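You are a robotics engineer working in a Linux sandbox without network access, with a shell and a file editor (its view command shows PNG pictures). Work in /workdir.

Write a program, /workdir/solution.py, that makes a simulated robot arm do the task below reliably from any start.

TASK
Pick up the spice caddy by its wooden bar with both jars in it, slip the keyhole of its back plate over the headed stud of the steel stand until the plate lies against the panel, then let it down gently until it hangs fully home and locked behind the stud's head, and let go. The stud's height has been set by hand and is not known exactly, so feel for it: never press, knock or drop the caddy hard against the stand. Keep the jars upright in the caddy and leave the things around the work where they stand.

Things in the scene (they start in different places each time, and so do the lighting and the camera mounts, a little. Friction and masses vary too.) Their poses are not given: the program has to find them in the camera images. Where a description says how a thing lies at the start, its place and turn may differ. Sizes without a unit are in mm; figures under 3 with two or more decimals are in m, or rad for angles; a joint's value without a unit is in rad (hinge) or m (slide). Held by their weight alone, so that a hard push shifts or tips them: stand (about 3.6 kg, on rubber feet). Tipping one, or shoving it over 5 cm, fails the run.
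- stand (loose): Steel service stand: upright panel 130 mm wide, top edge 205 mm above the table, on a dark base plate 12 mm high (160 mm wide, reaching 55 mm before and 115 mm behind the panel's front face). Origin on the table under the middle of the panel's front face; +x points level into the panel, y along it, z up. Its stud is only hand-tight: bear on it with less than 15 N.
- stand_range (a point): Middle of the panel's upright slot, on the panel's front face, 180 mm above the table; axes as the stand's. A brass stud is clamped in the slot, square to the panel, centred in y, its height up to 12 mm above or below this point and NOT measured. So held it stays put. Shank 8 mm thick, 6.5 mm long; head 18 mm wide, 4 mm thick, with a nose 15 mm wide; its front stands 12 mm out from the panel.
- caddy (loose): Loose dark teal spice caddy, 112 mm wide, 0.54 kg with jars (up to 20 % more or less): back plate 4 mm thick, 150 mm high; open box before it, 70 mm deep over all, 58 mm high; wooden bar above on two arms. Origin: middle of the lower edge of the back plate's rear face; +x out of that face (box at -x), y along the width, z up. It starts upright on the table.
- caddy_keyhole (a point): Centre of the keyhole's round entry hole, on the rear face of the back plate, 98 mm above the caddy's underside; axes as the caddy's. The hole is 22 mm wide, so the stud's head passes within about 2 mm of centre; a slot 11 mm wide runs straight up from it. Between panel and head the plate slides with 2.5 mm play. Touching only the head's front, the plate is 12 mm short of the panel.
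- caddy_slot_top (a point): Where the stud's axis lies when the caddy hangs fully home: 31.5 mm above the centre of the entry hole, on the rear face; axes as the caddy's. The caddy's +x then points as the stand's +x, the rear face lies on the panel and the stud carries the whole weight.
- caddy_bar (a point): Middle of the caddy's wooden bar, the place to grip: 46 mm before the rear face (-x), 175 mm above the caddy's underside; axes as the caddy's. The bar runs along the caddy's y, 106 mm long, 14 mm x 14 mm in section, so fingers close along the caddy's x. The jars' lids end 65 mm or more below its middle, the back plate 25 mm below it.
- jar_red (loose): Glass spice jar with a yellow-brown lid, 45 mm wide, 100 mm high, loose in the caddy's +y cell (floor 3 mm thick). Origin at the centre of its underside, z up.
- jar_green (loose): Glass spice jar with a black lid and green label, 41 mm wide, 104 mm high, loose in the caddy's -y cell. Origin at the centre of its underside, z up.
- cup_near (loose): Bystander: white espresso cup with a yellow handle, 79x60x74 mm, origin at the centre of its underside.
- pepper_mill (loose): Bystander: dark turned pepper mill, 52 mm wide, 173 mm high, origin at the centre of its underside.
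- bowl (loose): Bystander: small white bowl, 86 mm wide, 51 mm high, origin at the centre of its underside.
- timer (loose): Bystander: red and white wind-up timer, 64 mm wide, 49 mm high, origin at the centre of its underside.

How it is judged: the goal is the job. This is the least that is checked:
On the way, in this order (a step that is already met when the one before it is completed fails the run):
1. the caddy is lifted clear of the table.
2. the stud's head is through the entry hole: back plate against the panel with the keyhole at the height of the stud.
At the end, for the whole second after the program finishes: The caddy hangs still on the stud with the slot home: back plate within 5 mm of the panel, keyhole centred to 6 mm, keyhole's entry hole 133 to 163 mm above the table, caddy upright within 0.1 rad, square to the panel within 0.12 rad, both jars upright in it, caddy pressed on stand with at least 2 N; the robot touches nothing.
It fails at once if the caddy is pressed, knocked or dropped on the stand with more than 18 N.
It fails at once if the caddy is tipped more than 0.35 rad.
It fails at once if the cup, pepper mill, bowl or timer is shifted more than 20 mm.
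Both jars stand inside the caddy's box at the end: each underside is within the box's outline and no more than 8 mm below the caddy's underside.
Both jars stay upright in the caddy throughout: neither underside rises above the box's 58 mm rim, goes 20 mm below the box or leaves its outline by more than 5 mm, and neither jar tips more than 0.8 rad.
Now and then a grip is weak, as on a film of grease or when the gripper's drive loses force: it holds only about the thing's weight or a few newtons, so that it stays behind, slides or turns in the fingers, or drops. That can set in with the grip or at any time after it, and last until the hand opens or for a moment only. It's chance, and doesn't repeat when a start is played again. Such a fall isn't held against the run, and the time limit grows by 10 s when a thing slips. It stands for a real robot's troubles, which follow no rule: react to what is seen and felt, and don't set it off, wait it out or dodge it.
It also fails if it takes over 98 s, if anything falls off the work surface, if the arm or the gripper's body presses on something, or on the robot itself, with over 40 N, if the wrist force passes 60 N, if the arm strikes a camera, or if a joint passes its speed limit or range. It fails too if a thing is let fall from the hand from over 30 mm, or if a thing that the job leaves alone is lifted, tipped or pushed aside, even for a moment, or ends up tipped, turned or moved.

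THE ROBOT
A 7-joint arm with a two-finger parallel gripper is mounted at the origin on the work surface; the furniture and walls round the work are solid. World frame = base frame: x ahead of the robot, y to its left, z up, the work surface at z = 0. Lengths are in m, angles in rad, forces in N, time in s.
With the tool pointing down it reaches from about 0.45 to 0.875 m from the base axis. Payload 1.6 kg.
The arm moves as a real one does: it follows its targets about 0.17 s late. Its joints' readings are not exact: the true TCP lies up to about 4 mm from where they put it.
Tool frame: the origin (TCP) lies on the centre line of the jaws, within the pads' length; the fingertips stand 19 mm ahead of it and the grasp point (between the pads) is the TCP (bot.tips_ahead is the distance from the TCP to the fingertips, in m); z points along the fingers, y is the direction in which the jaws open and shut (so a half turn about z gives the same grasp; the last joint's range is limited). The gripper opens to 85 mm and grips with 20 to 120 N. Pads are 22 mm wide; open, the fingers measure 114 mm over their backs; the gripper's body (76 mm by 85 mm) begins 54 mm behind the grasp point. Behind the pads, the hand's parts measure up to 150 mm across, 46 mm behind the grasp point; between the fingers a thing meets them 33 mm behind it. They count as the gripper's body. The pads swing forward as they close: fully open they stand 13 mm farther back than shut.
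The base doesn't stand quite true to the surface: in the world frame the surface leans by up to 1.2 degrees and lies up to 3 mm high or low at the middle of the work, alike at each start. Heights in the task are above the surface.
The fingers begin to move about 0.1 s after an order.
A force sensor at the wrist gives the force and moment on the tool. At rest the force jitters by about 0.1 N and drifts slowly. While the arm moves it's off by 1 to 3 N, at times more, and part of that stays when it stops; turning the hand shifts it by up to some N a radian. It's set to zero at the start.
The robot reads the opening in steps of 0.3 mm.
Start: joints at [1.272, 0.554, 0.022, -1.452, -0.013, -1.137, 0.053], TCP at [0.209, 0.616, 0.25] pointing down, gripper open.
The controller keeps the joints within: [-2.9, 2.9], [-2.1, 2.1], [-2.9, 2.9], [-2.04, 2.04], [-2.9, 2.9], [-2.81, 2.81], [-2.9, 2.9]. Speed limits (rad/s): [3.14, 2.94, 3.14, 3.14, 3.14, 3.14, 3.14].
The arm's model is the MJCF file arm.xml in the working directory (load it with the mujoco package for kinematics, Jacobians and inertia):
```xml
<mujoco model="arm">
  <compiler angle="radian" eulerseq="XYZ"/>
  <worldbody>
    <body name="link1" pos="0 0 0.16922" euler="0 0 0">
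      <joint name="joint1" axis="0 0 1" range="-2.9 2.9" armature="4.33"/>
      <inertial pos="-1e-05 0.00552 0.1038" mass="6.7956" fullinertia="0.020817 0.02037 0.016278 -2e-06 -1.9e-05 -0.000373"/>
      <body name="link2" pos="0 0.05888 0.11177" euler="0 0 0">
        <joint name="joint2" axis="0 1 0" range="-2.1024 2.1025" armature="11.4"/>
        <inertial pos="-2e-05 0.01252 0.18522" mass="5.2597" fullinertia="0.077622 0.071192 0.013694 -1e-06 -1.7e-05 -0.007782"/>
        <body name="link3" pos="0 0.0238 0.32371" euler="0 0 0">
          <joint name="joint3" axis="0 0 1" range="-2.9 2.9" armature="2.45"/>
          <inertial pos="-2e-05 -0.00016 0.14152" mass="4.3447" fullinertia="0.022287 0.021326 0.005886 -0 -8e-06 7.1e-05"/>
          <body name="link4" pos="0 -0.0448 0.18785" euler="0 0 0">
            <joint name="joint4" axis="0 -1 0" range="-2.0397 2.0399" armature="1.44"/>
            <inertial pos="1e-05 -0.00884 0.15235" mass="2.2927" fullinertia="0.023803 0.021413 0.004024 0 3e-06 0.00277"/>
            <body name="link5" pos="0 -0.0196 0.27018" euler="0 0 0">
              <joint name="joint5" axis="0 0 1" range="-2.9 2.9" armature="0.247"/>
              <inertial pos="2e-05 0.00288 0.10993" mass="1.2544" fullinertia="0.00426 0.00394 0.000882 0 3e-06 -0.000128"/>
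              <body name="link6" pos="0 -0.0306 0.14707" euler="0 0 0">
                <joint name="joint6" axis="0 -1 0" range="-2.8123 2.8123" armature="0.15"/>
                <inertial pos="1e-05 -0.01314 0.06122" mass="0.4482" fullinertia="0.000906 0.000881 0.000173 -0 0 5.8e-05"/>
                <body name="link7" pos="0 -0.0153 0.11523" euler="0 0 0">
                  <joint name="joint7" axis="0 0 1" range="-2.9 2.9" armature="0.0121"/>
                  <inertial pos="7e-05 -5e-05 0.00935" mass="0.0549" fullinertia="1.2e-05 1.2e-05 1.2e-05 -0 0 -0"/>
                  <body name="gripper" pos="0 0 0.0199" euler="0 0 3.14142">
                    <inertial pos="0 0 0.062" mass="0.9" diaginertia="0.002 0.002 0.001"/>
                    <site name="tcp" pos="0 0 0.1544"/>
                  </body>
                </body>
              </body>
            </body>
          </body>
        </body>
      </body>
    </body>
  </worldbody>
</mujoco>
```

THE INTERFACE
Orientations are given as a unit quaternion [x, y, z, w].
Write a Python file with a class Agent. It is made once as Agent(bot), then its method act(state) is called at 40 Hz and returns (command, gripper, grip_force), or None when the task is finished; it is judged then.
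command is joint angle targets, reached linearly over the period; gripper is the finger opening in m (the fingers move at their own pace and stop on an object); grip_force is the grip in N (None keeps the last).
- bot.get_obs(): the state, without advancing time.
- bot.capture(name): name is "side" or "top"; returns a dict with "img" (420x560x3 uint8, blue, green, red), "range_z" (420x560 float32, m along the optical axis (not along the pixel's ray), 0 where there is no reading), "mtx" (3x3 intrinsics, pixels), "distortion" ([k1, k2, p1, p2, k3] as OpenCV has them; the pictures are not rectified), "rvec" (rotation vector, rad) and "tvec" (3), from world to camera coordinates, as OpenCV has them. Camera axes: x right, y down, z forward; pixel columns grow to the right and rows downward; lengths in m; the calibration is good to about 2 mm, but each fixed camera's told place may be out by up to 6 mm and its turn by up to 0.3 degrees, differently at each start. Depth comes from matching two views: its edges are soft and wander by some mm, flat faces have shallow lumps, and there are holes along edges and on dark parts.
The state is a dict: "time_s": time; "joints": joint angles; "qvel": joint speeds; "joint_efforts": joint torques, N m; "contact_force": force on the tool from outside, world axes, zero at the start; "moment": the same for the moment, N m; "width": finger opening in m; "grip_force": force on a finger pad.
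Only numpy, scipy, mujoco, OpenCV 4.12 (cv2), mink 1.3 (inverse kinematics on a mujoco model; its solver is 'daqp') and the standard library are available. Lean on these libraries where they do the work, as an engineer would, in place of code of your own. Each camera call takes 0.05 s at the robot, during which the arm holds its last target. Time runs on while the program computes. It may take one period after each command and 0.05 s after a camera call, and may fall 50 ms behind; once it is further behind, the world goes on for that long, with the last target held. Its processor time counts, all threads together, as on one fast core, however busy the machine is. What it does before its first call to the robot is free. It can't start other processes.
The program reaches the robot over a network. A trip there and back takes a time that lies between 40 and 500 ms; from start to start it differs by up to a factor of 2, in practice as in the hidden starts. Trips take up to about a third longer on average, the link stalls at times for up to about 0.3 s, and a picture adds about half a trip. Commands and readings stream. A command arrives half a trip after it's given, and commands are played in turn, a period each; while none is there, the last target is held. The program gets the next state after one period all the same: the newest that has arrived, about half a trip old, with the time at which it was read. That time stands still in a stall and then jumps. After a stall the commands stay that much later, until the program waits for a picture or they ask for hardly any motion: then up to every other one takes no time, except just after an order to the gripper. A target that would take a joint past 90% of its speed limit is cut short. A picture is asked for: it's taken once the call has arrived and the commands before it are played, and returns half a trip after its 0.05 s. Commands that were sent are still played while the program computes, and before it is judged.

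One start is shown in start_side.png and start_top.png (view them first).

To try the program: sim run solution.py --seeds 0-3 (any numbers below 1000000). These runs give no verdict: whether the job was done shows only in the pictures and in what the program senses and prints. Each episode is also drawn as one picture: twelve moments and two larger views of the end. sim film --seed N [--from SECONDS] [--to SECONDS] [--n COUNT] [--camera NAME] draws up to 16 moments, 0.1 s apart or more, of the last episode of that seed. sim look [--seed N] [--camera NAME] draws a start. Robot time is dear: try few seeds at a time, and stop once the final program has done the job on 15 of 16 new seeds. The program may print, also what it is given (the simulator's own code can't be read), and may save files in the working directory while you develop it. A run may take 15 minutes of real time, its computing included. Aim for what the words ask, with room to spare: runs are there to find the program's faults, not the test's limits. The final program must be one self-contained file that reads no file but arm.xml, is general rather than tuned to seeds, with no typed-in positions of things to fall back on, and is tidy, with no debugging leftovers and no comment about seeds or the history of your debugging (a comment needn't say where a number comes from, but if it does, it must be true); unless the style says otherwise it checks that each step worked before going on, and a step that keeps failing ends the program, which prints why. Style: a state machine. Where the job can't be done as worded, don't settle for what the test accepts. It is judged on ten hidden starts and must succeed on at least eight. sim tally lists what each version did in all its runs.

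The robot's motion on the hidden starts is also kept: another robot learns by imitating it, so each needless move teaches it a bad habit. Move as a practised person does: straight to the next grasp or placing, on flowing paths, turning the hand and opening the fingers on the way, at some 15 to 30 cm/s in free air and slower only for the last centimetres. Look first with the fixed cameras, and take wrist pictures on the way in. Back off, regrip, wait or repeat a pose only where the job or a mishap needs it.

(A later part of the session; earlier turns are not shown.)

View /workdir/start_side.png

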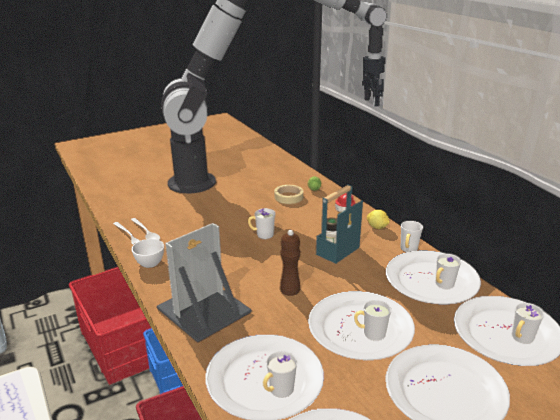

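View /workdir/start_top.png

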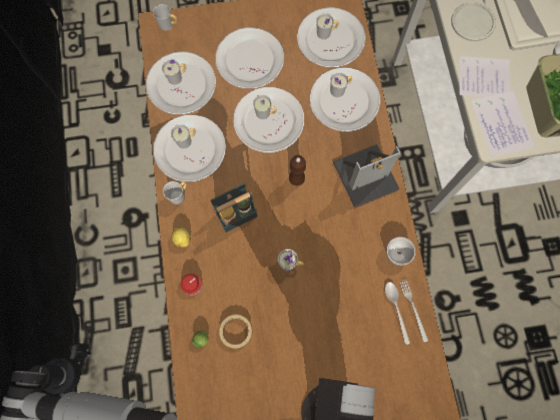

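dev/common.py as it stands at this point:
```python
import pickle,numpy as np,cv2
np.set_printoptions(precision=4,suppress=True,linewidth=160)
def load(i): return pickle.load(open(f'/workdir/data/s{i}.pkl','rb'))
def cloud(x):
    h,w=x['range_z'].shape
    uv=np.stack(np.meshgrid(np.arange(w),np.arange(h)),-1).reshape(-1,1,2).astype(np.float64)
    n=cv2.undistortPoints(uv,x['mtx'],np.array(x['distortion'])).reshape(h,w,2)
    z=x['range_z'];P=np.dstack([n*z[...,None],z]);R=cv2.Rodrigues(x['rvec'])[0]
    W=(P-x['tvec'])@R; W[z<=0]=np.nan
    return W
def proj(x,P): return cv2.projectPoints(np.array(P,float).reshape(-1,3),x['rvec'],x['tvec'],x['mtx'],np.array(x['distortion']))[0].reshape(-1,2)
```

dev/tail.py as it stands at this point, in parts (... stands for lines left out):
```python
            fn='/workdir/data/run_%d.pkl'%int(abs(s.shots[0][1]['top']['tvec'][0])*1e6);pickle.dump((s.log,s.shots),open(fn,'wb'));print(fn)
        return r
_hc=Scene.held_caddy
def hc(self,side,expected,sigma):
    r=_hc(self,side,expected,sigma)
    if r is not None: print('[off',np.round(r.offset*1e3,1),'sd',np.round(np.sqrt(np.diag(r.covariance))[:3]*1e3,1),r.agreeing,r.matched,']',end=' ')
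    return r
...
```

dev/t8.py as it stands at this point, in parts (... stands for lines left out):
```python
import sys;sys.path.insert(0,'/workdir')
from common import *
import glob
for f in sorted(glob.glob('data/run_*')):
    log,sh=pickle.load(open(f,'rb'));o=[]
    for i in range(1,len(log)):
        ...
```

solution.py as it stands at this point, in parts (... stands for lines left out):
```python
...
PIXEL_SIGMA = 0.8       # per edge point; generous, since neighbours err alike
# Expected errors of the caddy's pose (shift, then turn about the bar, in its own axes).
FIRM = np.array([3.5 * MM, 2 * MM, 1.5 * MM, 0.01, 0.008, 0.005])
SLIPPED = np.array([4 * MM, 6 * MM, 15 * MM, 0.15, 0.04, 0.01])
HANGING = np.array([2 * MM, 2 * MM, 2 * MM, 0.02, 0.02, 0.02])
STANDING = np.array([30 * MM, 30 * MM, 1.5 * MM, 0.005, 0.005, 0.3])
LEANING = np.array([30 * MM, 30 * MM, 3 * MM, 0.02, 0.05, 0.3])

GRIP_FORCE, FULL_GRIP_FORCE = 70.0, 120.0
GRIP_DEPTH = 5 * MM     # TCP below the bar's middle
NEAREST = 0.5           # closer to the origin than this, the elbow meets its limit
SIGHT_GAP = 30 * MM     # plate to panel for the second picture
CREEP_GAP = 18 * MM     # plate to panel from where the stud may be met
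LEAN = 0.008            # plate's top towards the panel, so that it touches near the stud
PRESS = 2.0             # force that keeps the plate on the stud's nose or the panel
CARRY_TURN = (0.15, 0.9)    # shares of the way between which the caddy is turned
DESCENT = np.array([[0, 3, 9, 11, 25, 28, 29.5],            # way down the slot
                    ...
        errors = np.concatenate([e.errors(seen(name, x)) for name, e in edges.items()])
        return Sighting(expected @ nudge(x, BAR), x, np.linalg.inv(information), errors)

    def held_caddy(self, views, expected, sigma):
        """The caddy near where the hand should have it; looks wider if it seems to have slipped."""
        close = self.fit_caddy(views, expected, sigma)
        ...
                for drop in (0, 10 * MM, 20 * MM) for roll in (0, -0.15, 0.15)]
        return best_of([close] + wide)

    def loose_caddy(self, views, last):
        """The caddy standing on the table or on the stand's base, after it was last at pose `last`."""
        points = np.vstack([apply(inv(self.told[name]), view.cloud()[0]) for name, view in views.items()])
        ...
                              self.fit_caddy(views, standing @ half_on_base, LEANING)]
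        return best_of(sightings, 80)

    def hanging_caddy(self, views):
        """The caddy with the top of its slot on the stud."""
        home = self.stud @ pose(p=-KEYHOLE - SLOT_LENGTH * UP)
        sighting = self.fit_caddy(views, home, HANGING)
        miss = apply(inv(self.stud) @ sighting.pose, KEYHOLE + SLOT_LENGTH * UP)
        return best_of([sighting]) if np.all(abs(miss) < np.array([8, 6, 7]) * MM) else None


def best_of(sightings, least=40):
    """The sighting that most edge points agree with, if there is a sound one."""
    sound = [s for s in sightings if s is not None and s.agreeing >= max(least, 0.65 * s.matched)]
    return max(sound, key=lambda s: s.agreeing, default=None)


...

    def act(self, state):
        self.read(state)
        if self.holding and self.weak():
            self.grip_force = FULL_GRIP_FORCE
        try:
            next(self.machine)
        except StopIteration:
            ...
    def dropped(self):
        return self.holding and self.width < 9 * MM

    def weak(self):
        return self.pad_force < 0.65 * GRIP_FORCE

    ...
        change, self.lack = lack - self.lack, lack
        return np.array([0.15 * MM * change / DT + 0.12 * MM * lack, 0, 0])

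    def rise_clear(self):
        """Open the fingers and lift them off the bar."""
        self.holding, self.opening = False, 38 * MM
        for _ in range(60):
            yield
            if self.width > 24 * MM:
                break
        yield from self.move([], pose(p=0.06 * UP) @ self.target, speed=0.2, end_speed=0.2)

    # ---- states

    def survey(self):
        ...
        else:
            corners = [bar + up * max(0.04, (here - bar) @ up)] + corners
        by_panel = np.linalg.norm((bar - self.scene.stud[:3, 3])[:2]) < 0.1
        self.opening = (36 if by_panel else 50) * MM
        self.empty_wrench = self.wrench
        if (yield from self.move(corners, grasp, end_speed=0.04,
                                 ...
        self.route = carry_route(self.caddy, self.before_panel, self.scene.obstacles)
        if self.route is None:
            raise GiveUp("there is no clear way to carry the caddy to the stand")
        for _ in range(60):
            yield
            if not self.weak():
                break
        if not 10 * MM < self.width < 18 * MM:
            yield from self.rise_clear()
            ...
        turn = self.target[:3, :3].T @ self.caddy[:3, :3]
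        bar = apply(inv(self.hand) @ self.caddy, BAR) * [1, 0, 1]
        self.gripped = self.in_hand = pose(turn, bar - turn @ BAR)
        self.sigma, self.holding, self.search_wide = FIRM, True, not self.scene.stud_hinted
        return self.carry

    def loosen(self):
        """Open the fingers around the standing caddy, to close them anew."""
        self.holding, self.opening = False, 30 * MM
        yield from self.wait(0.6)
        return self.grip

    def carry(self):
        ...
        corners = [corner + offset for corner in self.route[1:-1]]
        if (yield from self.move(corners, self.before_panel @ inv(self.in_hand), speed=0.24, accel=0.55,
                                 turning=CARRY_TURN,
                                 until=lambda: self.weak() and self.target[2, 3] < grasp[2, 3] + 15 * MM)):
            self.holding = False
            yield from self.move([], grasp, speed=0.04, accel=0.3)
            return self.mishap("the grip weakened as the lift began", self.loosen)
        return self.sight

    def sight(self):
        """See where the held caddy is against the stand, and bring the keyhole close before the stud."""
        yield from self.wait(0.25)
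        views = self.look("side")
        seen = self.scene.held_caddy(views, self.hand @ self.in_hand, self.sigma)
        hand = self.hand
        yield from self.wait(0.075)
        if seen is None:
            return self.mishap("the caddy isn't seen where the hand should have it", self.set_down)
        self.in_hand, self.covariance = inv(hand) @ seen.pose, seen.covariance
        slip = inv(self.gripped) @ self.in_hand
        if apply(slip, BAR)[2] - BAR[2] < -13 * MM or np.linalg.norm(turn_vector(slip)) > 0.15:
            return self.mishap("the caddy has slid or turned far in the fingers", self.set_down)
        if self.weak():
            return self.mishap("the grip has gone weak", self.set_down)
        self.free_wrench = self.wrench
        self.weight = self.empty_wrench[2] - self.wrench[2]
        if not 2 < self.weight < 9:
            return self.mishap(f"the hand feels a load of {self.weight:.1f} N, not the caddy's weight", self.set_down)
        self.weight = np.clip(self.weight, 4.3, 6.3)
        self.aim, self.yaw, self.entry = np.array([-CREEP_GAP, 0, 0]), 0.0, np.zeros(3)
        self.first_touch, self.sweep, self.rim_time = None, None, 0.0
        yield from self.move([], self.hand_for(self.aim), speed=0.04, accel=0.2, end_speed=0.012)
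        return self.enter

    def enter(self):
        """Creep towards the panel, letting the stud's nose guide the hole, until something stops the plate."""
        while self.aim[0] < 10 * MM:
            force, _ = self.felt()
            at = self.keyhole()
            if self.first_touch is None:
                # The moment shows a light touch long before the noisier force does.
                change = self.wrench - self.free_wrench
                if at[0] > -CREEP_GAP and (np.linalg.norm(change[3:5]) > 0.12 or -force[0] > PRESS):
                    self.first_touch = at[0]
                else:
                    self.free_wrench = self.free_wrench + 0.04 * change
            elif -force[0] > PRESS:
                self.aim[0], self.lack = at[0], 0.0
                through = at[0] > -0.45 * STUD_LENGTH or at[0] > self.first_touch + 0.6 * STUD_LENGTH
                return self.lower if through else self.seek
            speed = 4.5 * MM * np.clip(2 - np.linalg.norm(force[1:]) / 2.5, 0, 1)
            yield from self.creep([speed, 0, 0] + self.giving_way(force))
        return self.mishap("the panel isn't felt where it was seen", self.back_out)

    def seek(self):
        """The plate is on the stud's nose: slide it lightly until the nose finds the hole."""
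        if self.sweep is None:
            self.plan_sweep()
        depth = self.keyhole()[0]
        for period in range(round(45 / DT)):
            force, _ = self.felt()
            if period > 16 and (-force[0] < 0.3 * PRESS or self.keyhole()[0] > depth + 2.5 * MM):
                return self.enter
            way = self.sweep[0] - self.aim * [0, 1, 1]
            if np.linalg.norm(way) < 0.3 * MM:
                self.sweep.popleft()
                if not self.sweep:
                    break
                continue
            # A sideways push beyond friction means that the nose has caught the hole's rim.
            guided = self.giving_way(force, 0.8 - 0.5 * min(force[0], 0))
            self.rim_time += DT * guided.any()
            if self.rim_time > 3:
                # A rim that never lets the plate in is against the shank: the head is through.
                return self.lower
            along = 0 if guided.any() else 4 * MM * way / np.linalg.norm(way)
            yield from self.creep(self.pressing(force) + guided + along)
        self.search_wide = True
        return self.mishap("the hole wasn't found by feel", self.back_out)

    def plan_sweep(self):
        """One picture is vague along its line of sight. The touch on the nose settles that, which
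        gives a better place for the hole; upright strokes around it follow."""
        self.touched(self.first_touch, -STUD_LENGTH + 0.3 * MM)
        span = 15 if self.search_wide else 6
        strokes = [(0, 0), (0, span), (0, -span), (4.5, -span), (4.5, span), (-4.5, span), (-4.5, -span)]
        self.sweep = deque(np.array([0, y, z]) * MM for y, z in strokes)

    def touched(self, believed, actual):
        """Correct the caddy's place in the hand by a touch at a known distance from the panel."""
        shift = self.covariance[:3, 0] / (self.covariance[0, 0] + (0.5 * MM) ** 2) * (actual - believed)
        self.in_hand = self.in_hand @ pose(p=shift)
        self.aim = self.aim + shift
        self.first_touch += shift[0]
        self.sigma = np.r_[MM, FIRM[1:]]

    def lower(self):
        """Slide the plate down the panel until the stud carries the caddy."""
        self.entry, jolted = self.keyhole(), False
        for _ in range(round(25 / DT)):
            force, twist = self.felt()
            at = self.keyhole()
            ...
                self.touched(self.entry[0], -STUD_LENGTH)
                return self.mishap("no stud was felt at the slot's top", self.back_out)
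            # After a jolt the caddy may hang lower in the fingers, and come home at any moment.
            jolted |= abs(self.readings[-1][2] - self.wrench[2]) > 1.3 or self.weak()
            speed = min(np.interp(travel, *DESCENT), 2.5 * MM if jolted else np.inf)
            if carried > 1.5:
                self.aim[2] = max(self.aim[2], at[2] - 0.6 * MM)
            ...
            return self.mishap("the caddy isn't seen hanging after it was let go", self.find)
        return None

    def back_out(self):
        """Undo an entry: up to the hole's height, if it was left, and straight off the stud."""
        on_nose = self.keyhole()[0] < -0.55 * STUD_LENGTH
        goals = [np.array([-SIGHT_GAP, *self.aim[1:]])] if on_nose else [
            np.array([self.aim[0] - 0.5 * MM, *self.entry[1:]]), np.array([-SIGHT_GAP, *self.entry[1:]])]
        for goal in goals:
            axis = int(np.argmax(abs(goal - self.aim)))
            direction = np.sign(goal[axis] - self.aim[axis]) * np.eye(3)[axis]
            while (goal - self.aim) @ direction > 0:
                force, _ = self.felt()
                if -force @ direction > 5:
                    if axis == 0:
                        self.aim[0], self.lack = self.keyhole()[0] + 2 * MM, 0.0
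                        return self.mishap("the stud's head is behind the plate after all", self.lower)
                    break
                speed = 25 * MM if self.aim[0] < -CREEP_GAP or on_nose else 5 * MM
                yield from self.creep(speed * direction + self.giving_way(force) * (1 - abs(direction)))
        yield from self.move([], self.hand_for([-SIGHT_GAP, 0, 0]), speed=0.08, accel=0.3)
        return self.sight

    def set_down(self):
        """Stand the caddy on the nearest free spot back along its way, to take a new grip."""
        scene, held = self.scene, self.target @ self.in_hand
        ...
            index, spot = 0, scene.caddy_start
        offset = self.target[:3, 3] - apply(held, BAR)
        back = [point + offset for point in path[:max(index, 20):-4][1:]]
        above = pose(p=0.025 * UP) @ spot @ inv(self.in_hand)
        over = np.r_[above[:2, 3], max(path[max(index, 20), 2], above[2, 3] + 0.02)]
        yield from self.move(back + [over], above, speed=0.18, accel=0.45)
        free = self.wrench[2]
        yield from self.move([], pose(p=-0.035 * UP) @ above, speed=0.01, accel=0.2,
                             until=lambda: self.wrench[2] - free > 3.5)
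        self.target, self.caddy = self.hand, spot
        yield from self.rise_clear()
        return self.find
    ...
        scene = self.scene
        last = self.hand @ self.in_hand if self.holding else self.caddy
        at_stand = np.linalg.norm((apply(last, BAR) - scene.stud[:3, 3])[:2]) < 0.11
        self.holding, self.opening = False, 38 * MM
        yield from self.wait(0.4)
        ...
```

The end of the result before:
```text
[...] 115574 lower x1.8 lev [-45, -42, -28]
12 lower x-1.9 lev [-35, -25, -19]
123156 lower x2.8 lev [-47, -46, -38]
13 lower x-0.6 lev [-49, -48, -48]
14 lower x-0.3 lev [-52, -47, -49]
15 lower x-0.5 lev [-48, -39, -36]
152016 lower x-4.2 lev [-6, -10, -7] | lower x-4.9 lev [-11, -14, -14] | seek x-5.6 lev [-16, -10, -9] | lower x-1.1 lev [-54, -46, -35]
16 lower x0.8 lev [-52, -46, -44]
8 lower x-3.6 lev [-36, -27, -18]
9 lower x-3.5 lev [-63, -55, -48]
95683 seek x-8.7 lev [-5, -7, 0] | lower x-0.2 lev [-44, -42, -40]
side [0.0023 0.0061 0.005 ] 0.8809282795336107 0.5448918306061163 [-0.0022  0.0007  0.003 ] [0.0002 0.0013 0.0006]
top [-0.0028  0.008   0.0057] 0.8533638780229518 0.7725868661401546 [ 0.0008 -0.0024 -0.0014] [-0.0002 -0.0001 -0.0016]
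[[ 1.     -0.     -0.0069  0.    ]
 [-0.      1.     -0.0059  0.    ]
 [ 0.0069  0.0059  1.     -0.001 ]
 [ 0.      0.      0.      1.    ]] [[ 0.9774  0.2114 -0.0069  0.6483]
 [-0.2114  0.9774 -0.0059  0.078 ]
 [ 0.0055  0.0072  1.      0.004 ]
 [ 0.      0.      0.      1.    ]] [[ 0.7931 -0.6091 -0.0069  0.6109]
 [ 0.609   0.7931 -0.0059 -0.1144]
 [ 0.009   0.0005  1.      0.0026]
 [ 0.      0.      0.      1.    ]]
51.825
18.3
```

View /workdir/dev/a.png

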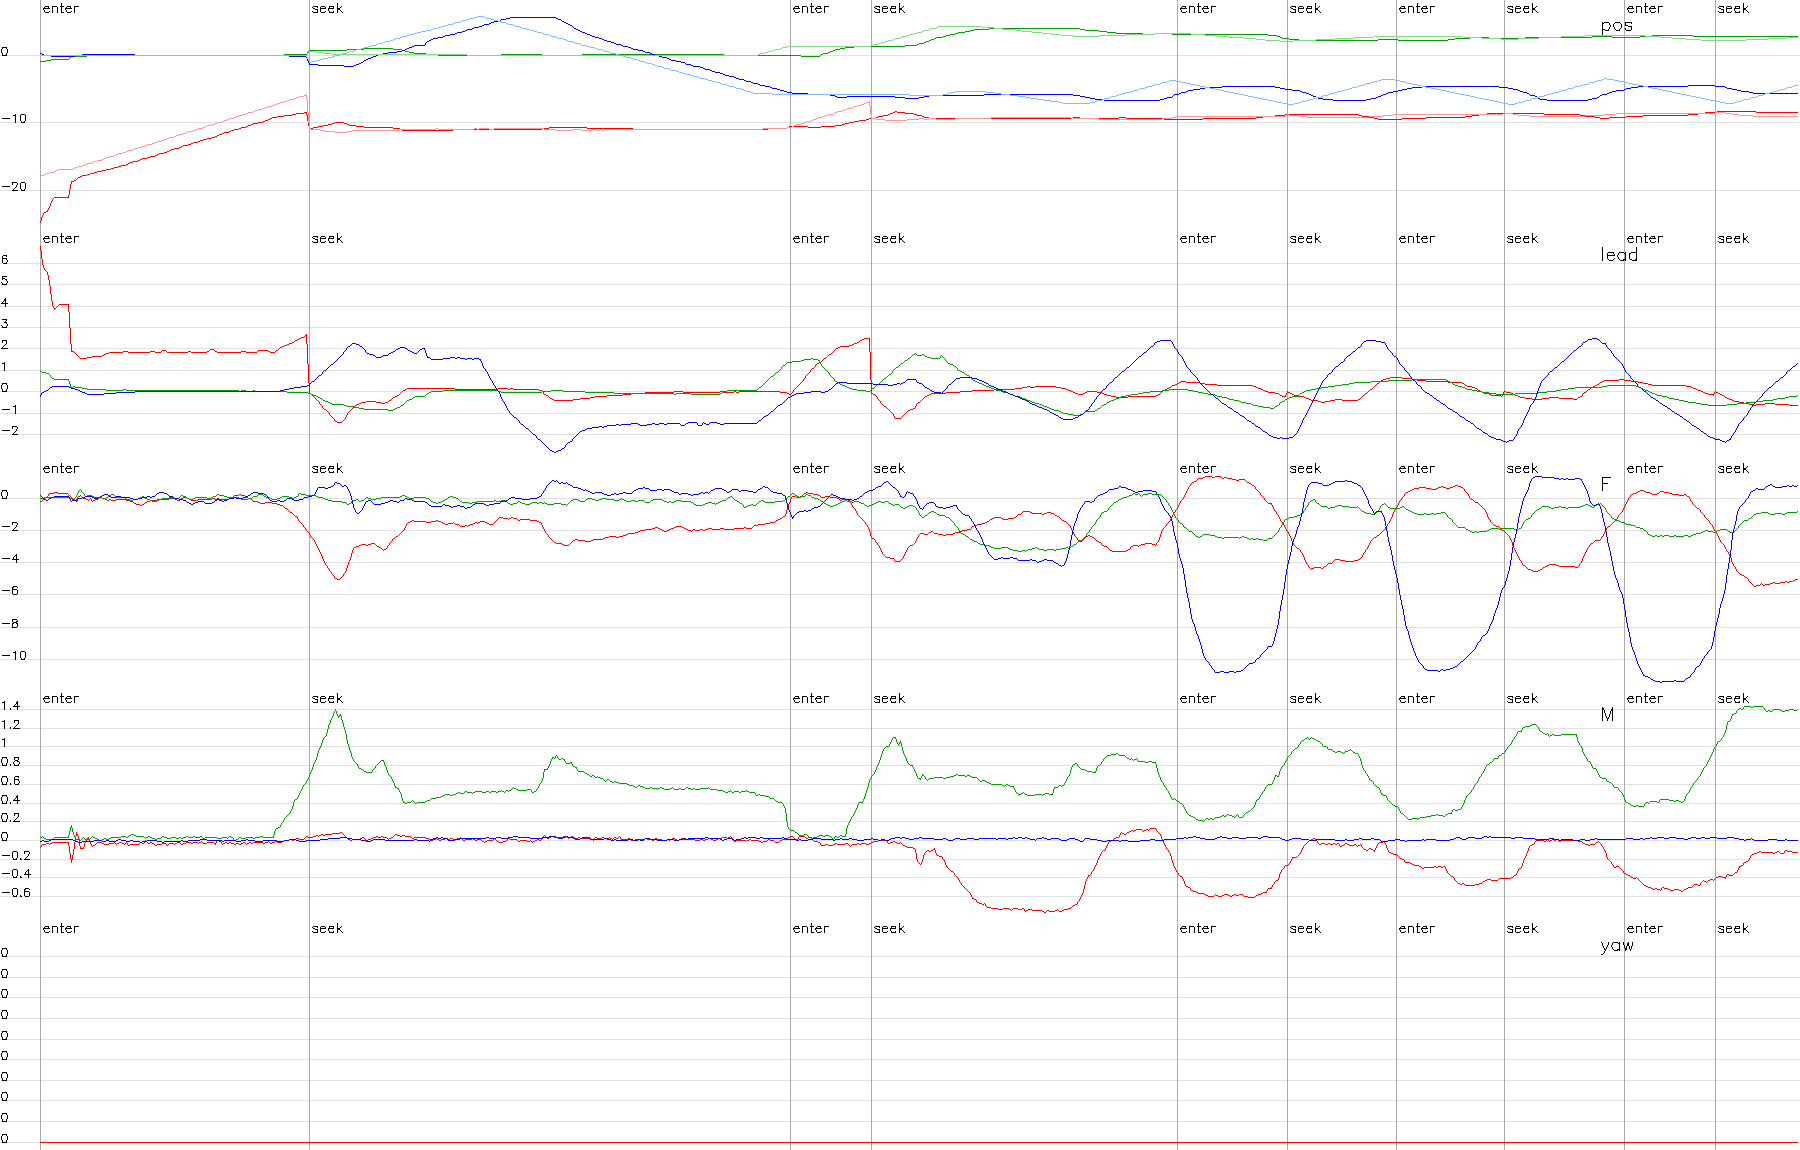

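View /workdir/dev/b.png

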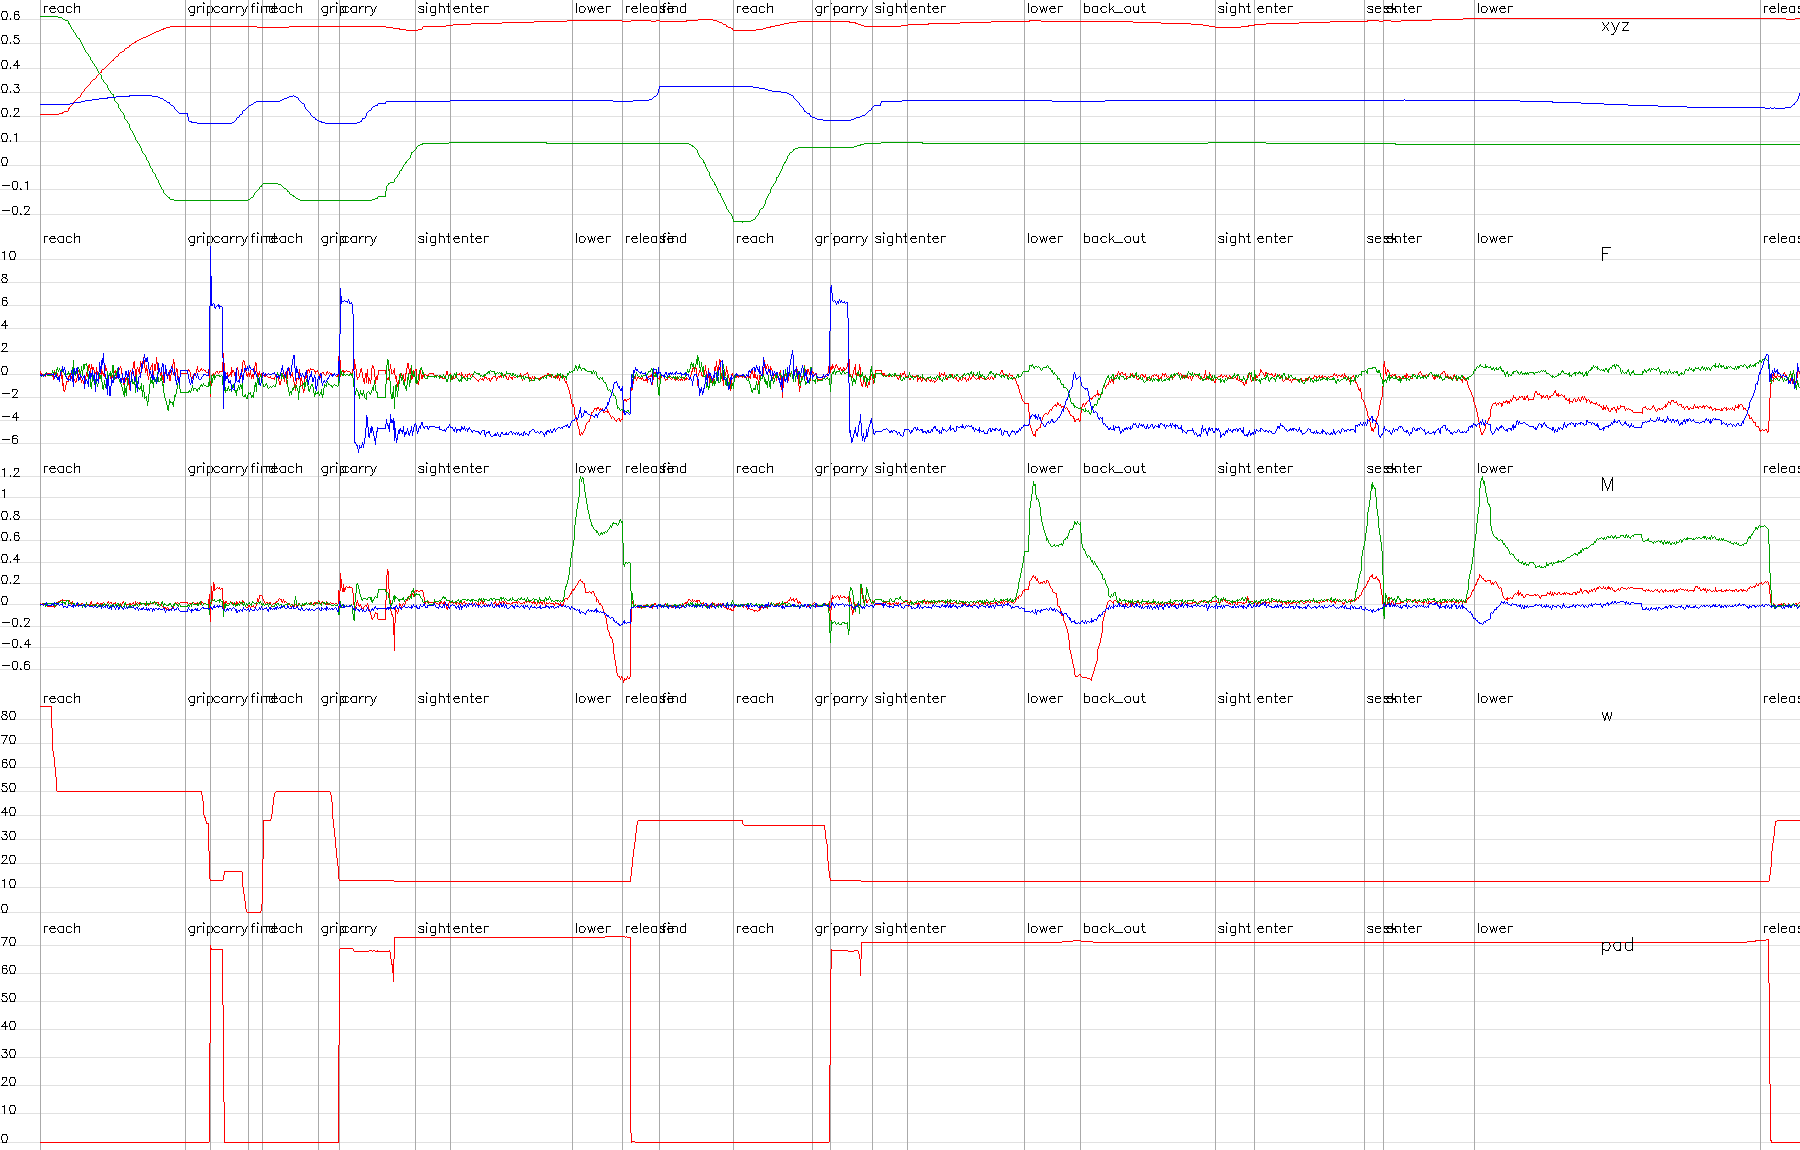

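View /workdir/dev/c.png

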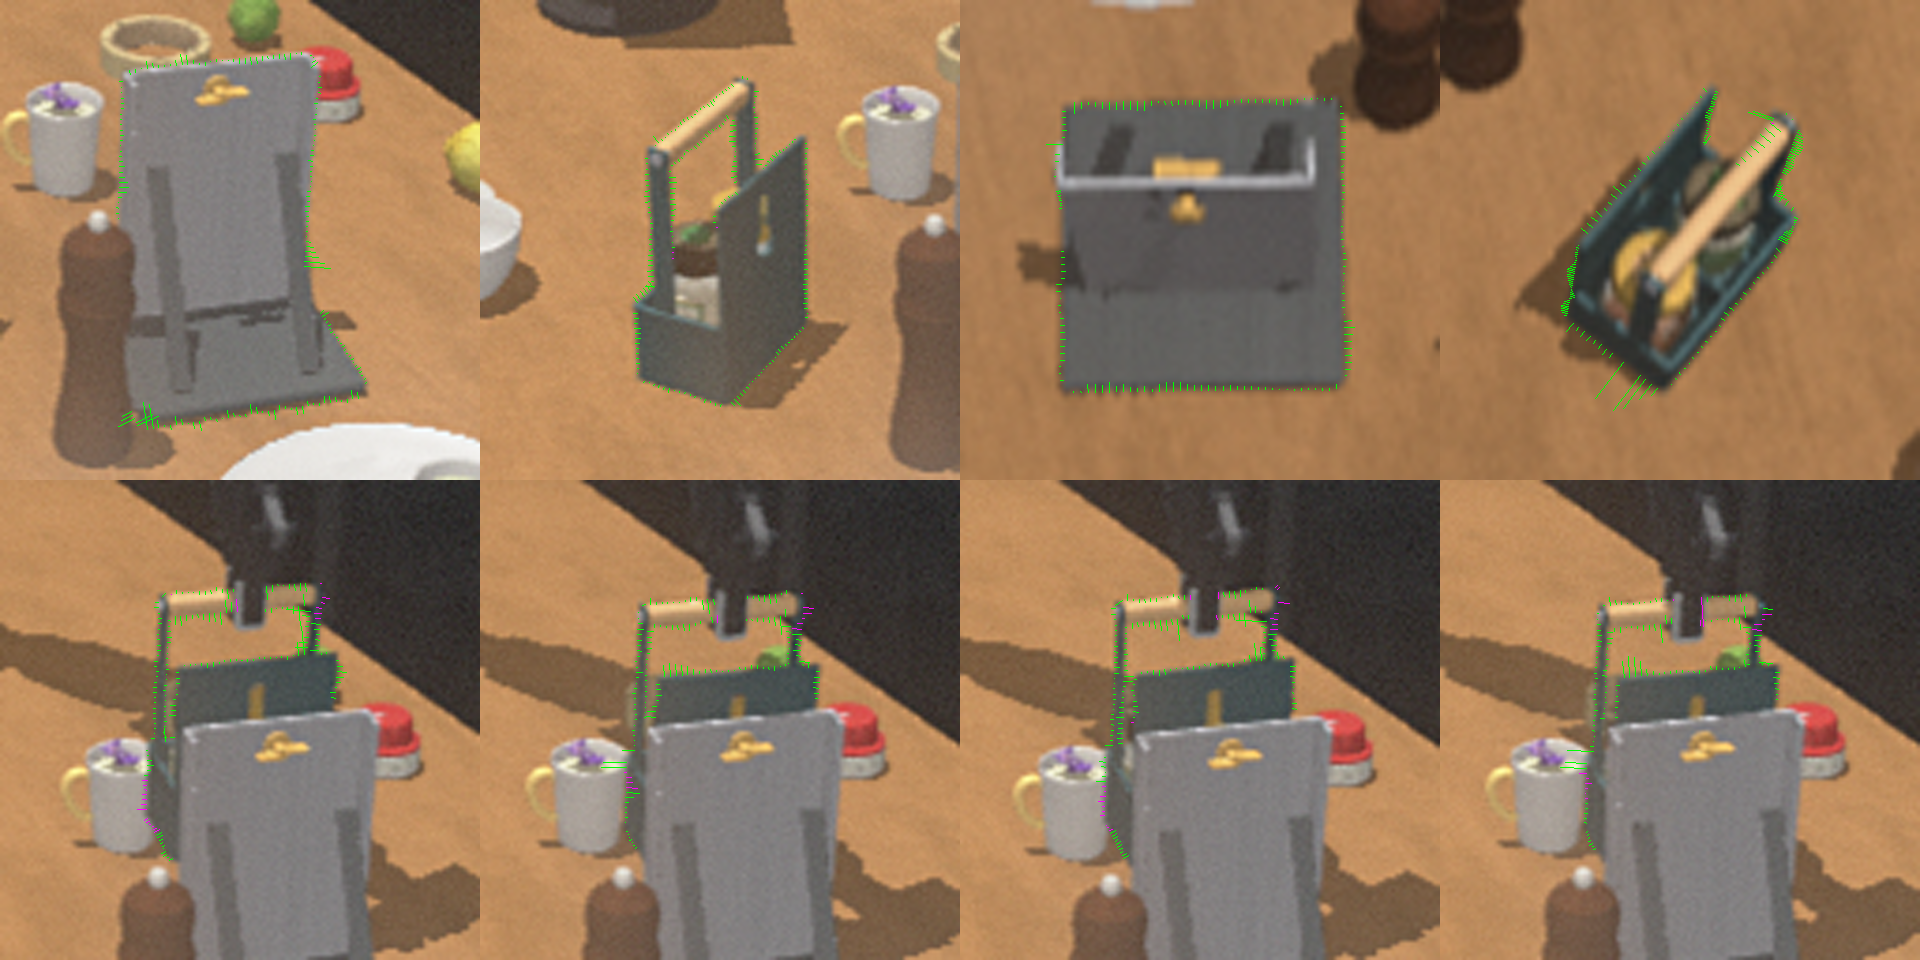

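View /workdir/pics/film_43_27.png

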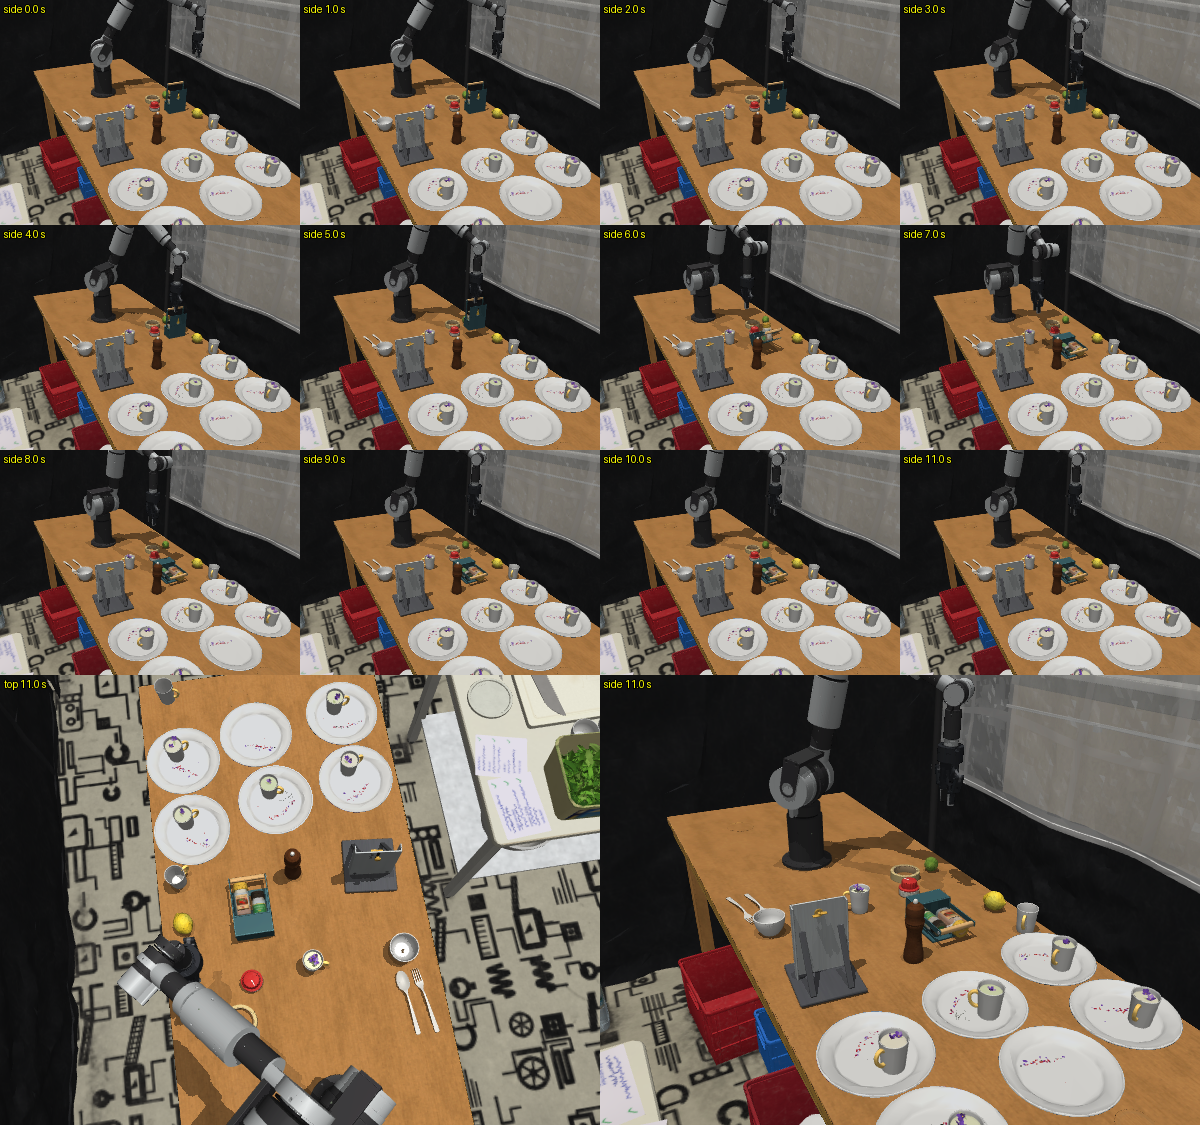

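```bash
cd /workdir; python - <<'E'
s=open('solution.py').read()
def rep(a,b):
    global s
    assert s.count(a)==1,(s.count(a),a); s=s.replace(a,b)
def between(a,b,new):
    global s
    i=s.index(a);j=s.index(b,i);s=s[:i]+new+s[j:]
rep("SLIPPED = np.array([4 * MM, 6 * MM,","SLIPPED = np.array([3.5 * MM, 3 * MM,")
rep("CREEP_GAP = 18 * MM     # plate to panel from where the stud may be met\n","")
rep("PRESS = 2.0 ","SKEW = 0.004            # one side edge ahead, so that meeting the panel twists the hand\nPRESS = 2.0 ")
between("    def held_caddy","    def loose_caddy",'''    def held_caddy(self, views, expected, sigma, slipped):
        """The caddy near where the hand should have it; looks wider if it has slipped, or seems to."""
        if not slipped:
            close = self.fit_caddy(views, expected, sigma)
            if best_of([close]) and np.sum((close.offset / sigma) ** 2) < 7:
                return close
        return best_of([self.fit_caddy(views, expected, SLIPPED, np.array([0, 0, -drop, roll, 0, 0]))
                        for drop, roll in product((0, 10 * MM, 20 * MM), (0, -0.15, 0.15))])

''')
between("    def hanging_caddy","def best_of",'''    def hanging_caddy(self, views):
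        """The caddy with the top of its slot on the stud, unless it fits better at another height."""
        home = self.stud @ pose(p=-KEYHOLE - SLOT_LENGTH * UP)
        best = best_of([self.fit_caddy(views, home @ pose(p=height * MM * UP), HANGING)
                        for height in (0, 12, 24, 36, -14, -28)])
        if best is None:
            return None
        miss = apply(inv(self.stud) @ best.pose, KEYHOLE + SLOT_LENGTH * UP)
        return best if np.all(abs(miss) < np.array([8, 6, 7]) * MM) else None


''')
rep('''        if self.holding and self.weak():
            self.grip_force = FULL_GRIP_FORCE
''','''        if self.holding:
            # The pads' force wavers when the bar moves between them.
            self.slipped |= abs(self.pad_force - self.steady_pad_force) > 3.5
            if self.weak():
                self.grip_force = FULL_GRIP_FORCE
''')
between("    def rise_clear","    # ---- states",'''    def let_go(self):
        self.holding, self.opening = False, NARROW_OPENING
        for _ in range(round(1.5 / DT)):
            yield
            if self.width > 24 * MM:
                return

    def rise_clear(self):
        """Open the fingers and lift them off the bar."""
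        yield from self.let_go()
        yield from self.move([], pose(p=0.06 * UP) @ self.target, speed=0.2, end_speed=0.2)

''')
rep("GRIP_DEPTH = 5","WIDE_OPENING, NARROW_OPENING = 50 * MM, 36 * MM     # narrow keeps the fingers off the panel\nGRIP_DEPTH = 5")
rep("self.opening = (36 if by_panel else 50) * MM","self.opening = NARROW_OPENING if by_panel else WIDE_OPENING")
rep("self.holding, self.opening = False, 38 * MM","self.holding, self.opening = False, NARROW_OPENING")
rep('''        self.holding, self.opening = False, 30 * MM
        yield from self.wait(0.6)
''','''        yield from self.let_go()
''')
rep('''        for _ in range(60):
            yield
            if not self.weak():
                break
''','''        for _ in range(round(1.5 / DT)):
            yield
            if self.pad_force > 0.9 * GRIP_FORCE:
                break
''')
rep('''        self.sigma, self.holding, self.search_wide = FIRM, True, not self.scene.stud_hinted
''','''        self.sigma, self.search_wide = FIRM, not self.scene.stud_hinted
        self.holding, self.slipped, self.steady_pad_force = True, False, None
''')
rep('''            self.slipped |= abs(self.pad_force - self.steady_pad_force) > 3.5
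''','''            self.pad_forces.append(self.pad_force)
''')
rep('''            # The pads' force wavers when the bar moves between them.
''','')
rep("self.holding, self.slipped, self.steady_pad_force = True, False, None","self.holding, self.pad_forces = True, []")
rep('''    def weak(self):''','''    def slipped(self):
        """Whether the bar has moved between the pads since it was last seen, which makes their force waver."""
        settled = self.pad_forces[6:]
        return bool(settled) and max(settled) - min(settled) > 3.5

    def weak(self):''')
rep("grasp[2, 3] + 15 * MM","grasp[2, 3] + 20 * MM")
between("    def sight(self)","    def touched",'''    def sight(self):
        """See where the held caddy is against the stand, and bring the keyhole close before the stud."""
        yield from self.wait(0.25)
        views = self.look("side")
        hand = self.hand
        seen = self.scene.held_caddy(views, hand @ self.in_hand, self.sigma, self.slipped())
        self.pad_forces = []
        yield from self.wait(0.075)
        if seen is None:
            self.in_hand = self.in_hand @ pose(p=-0.015 * UP)
            return self.mishap("the caddy isn't seen where the hand should have it", self.set_down)
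        self.in_hand, self.covariance = inv(hand) @ seen.pose, seen.covariance
        slip = inv(self.gripped) @ self.in_hand
        if apply(slip, BAR)[2] - BAR[2] < -16 * MM or np.linalg.norm(turn_vector(slip)) > 0.15:
            return self.mishap("the caddy has slid or turned far in the fingers", self.set_down)
        if self.weak():
            return self.mishap("the grip has gone weak", self.set_down)
        load = self.empty_wrench[2] - self.wrench[2]
        if not 2 < load < 9:
            return self.mishap(f"the hand feels a load of {load:.1f} N, not the caddy's weight", self.set_down)
        self.weight, self.free_wrench = np.clip(load, 4.3, 6.3), self.wrench
        self.creep_gap = STUD_LENGTH + MM + 2.6 * np.sqrt(self.covariance[0, 0])
        self.aim, self.yaw = np.array([-self.creep_gap, 0, 0]), SKEW
        self.entry = self.first_touch = self.sweep = None
        self.rim_touches = 0
        yield from self.move([], self.hand_for(self.aim), speed=0.04, accel=0.2, end_speed=0.012)
        return self.enter

    def enter(self):
        """Creep towards the panel, letting the stud's nose guide the hole, until something stops the plate."""
        while True:
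            force, _ = self.felt()
            at = self.keyhole()
            if self.aim[0] > 12 * MM:
                return self.mishap("the panel isn't felt where it was seen", self.back_out)
            if self.slipped() and self.aim[0] < -0.7 * STUD_LENGTH:
                return self.mishap("the caddy has moved in the fingers", self.back_out)
            if self.first_touch is None:
                # The moment shows a light touch long before the noisier force does.
                change = self.wrench - self.free_wrench
                if -force[0] > 1.5 * PRESS or (at[0] > -self.creep_gap and np.linalg.norm(change[3:5]) > 0.12):
                    self.first_touch = at[0]
                else:
                    self.free_wrench = self.free_wrench + 0.04 * change
            elif -force[0] > PRESS:
                break
            speed = 4.5 * MM * np.clip(2 - np.linalg.norm(force[1:]) / 2.5, 0, 1)
            yield from self.creep([speed, 0, 0] + self.giving_way(force))

        # The nose pushes near the plate's middle, the panel at its leading side edge.
        self.aim[0], self.lack = at[0], 0.0
        pushes = []
        for _ in range(6):
            force, twist = self.felt()
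            pushes.append((force[0], twist))
            yield from self.creep(self.pressing(force))
        push, twist = np.abs(np.mean(pushes, axis=0))
        through = twist > 25 * MM * push or at[0] > min(self.first_touch + 0.6 * STUD_LENGTH, 3 * MM)
        return self.lower if through else self.seek

    def seek(self):
        """The plate is on the stud's nose: slide it lightly until the nose finds the hole."""
        if self.sweep is None:
            # One picture is vague along its line of sight. The touch on the nose settles that,
            # which gives a better place for the hole; upright strokes around it follow.
            self.touched(self.first_touch, -STUD_LENGTH + 0.3 * MM)
            strokes = WIDE_STROKES if self.search_wide else NARROW_STROKES
            self.sweep = deque(np.r_[0, stroke] for stroke in strokes)
        depth, periods, patience = self.keyhole()[0], 0, 0
        while self.sweep and self.rim_touches < 6 and not self.slipped():
            force, _ = self.felt()
            at = self.keyhole()
            periods, patience = periods + 1, patience - 1
            sideways = np.linalg.norm(force[1:])
            if patience <= 0 and sideways > 0.9 + 0.5 * abs(force[0]):
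                # More than friction: the nose has caught the rim, which pushes towards the centre.
                self.aim[1:] = at[1:]
                self.sweep.appendleft(np.r_[0, at[1:] + 3.5 * MM * force[1:] / sideways])
                self.rim_touches, patience = self.rim_touches + 1, round(1.6 / DT)
            way = self.sweep[0] - self.aim * [0, 1, 1]
            arrived = np.linalg.norm(way) < 0.2 * MM
            clear = -force[0] < 0.3 * PRESS or at[0] > depth + 2.5 * MM
            if clear and periods > 10 and (arrived or patience <= 0):
                return self.enter
            if arrived and patience <= 0:
                self.sweep.popleft()
            yield from self.creep(self.pressing(force) + (0 if arrived else 3.5 * MM * way / np.linalg.norm(way)))
        self.search_wide = True
        return self.mishap("the hole wasn't found by feel", self.back_out)

''')
rep("DESCENT = ","""NARROW_STROKES = np.array([(0, 0), (0, 7), (0, -8)]) * MM     # (y, z) corners of the search for the hole
WIDE_STROKES = np.array([(0, 0), (0, 15), (0, -15), (4.5, -15), (4.5, 15), (-4.5, 15), (-4.5, -15)]) * MM
DESCENT = """)
rep("or self.weak()\n            speed","or self.slipped()\n            speed")
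between("    def back_out","    def set_down",'''    def back_out(self):
        """Undo an entry: back up to the hole's height if the caddy was lowered, then straight off the stud."""
        on_nose = self.keyhole()[0] < -0.55 * STUD_LENGTH
        if self.entry is not None and not on_nose:
            self.aim[0] -= 0.5 * MM
            while self.aim[2] < self.entry[2] and self.felt()[0][2] > -4:
                yield from self.creep(5 * MM * UP + self.giving_way(self.felt()[0]) * [0, 1, 0])
        while self.aim[0] > -self.creep_gap:
            force, _ = self.felt()
            if force[0] > 3:
                self.aim[0], self.lack = self.keyhole()[0] + 2 * MM, 0.0
                return self.mishap("the stud's head is behind the plate after all", self.lower)
            yield from self.creep([-4.5 * MM, 0, 0] + self.giving_way(force))
        yield from self.move([self.hand_for([-SIGHT_GAP, *self.aim[1:]])[:3, 3]], self.hand_for([-SIGHT_GAP, 0, 0]),
                             speed=0.08, accel=0.3)
        return self.sight

''')
rep("above = pose(p=0.025 * UP)","above = pose(p=0.01 * UP)")
rep('''        free = self.wrench[2]
        yield from self.move([], pose(p=-0.035 * UP) @ above, speed=0.01, accel=0.2,
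                             until=lambda: self.wrench[2] - free > 3.5)
''','''        yield from self.move([], pose(p=-0.03 * UP) @ above, speed=0.005, accel=0.2,
                             until=lambda: self.wrench[2] > self.empty_wrench[2] - 1.5)
''')
rep("        self.first_touch += shift[0]\n","        if self.first_touch is not None:\n            self.first_touch += shift[0]\n")
open('solution.py','w').write(s)
t=open('dev/tail.py').read()
t=t.replace("def hc(self,side,expected,sigma):\n    r=_hc(self,side,expected,sigma)","def hc(self,side,expected,sigma,sl):\n    r=_hc(self,side,expected,sigma,sl);print('SLIPPED' if sl else '',end='')")
open('dev/tail.py','w').write(t)
E
cat > dev/t9.py <<'E'
import sys;sys.path.insert(0,'/workdir')
from common import *
from solution import *
import glob
for f in sorted(glob.glob('data/run_*')):
    log,sh=pickle.load(open(f,'rb'));S=Scene({c:View(r) for c,r in sh[0][1].items()});o=[]
    for st,raw,hand,ih in sh[1:]:
        V={c:View(r) for c,r in raw.items()};h=S.hanging_caddy(V)
        o.append('%s:%s'%(st,h and '%d/%d'%(h.agreeing,h.matched)))
        if st=='sight':
            g=S.held_caddy(V,hand@ih,FIRM,False);o.append(str(g and (g.offset[:3]*1e3).round(1)))
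    p=[l['grip_force'] for l in log if l['tag']=='carry'][6:];q=[l['grip_force'] for l in log if l['tag'] in('enter','seek')] or [0]
    print(f[9:-4],*o,'pad %.1f %.1f'%(np.ptp(p),np.ptp(q)))
E
python dev/t9.py
```

```text
10 sight:None [-3.5  1.2  1.1] release:133/143 pad 0.9 0.5
103767 sight:None [-1.3  0.2  0.2] find:None find:None pad 0.8 68.2
105396 find:None find:None pad 69.3 0.0
107464 sight:None [ 0.3  1.8 -7.1] sight:None [ 0.9 -0.1 -0.5] release:85/91 pad 1.4 0.2
108431 sight:None [-2.7  0.7  0.7] lower:None release:None find:None find:None sight:None [-2.3 -0.4  0.4] sight:None [-0.5 -0.   0.1] release:86/93 pad 1.5 4.4
11 sight:None [-2.5  1.3  1.3] release:78/81 pad 0.9 0.1
110694 sight:None [ 2.1 -0.4 -1. ] release:114/121 pad 1.4 0.1
115574 find:None sight:None [-2.7  1.8  1.4] lower:70/72 release:73/78 pad 69.2 0.1
12 sight:None [-1.3 -0.4  0.5] release:139/148 pad 1.7 0.1
123156 sight:None [-3.6  2.3  1.7] find:None sight:None [-2.8  1.1  1. ] release:99/111 pad 18.5 0.1
13 sight:None [-1.  -0.4 -0.5] release:None pad 1.2 0.1
14 sight:None [ 0.  -0.1 -0.2] release:112/118 pad 0.5 0.1
15 sight:None [-0.2 -0.7 -0.7] release:136/142 pad 0.4 0.1
152016 find:None sight:None [-1.4 -2.9 -6.6] lower:None release:None find:None find:None sight:None [ 3.8 -1.9 -2.8] lower:None sight:None [-0.7 -0.2 -0.3] release:117/121 pad 72.9 1.9
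16 sight:None [-1.8  0.   0.4] release:134/139 pad 0.6 0.1
8 sight:None [-3.9 -1.2  1.5] release:95/100 pad 1.3 0.1
9 sight:None [-0.3  0.   0.3] release:113/124 pad 0.6 0.1
95683 sight:44/59 [-2.8  0.1  0.5] release:76/78 pad 1.4 0.3
```

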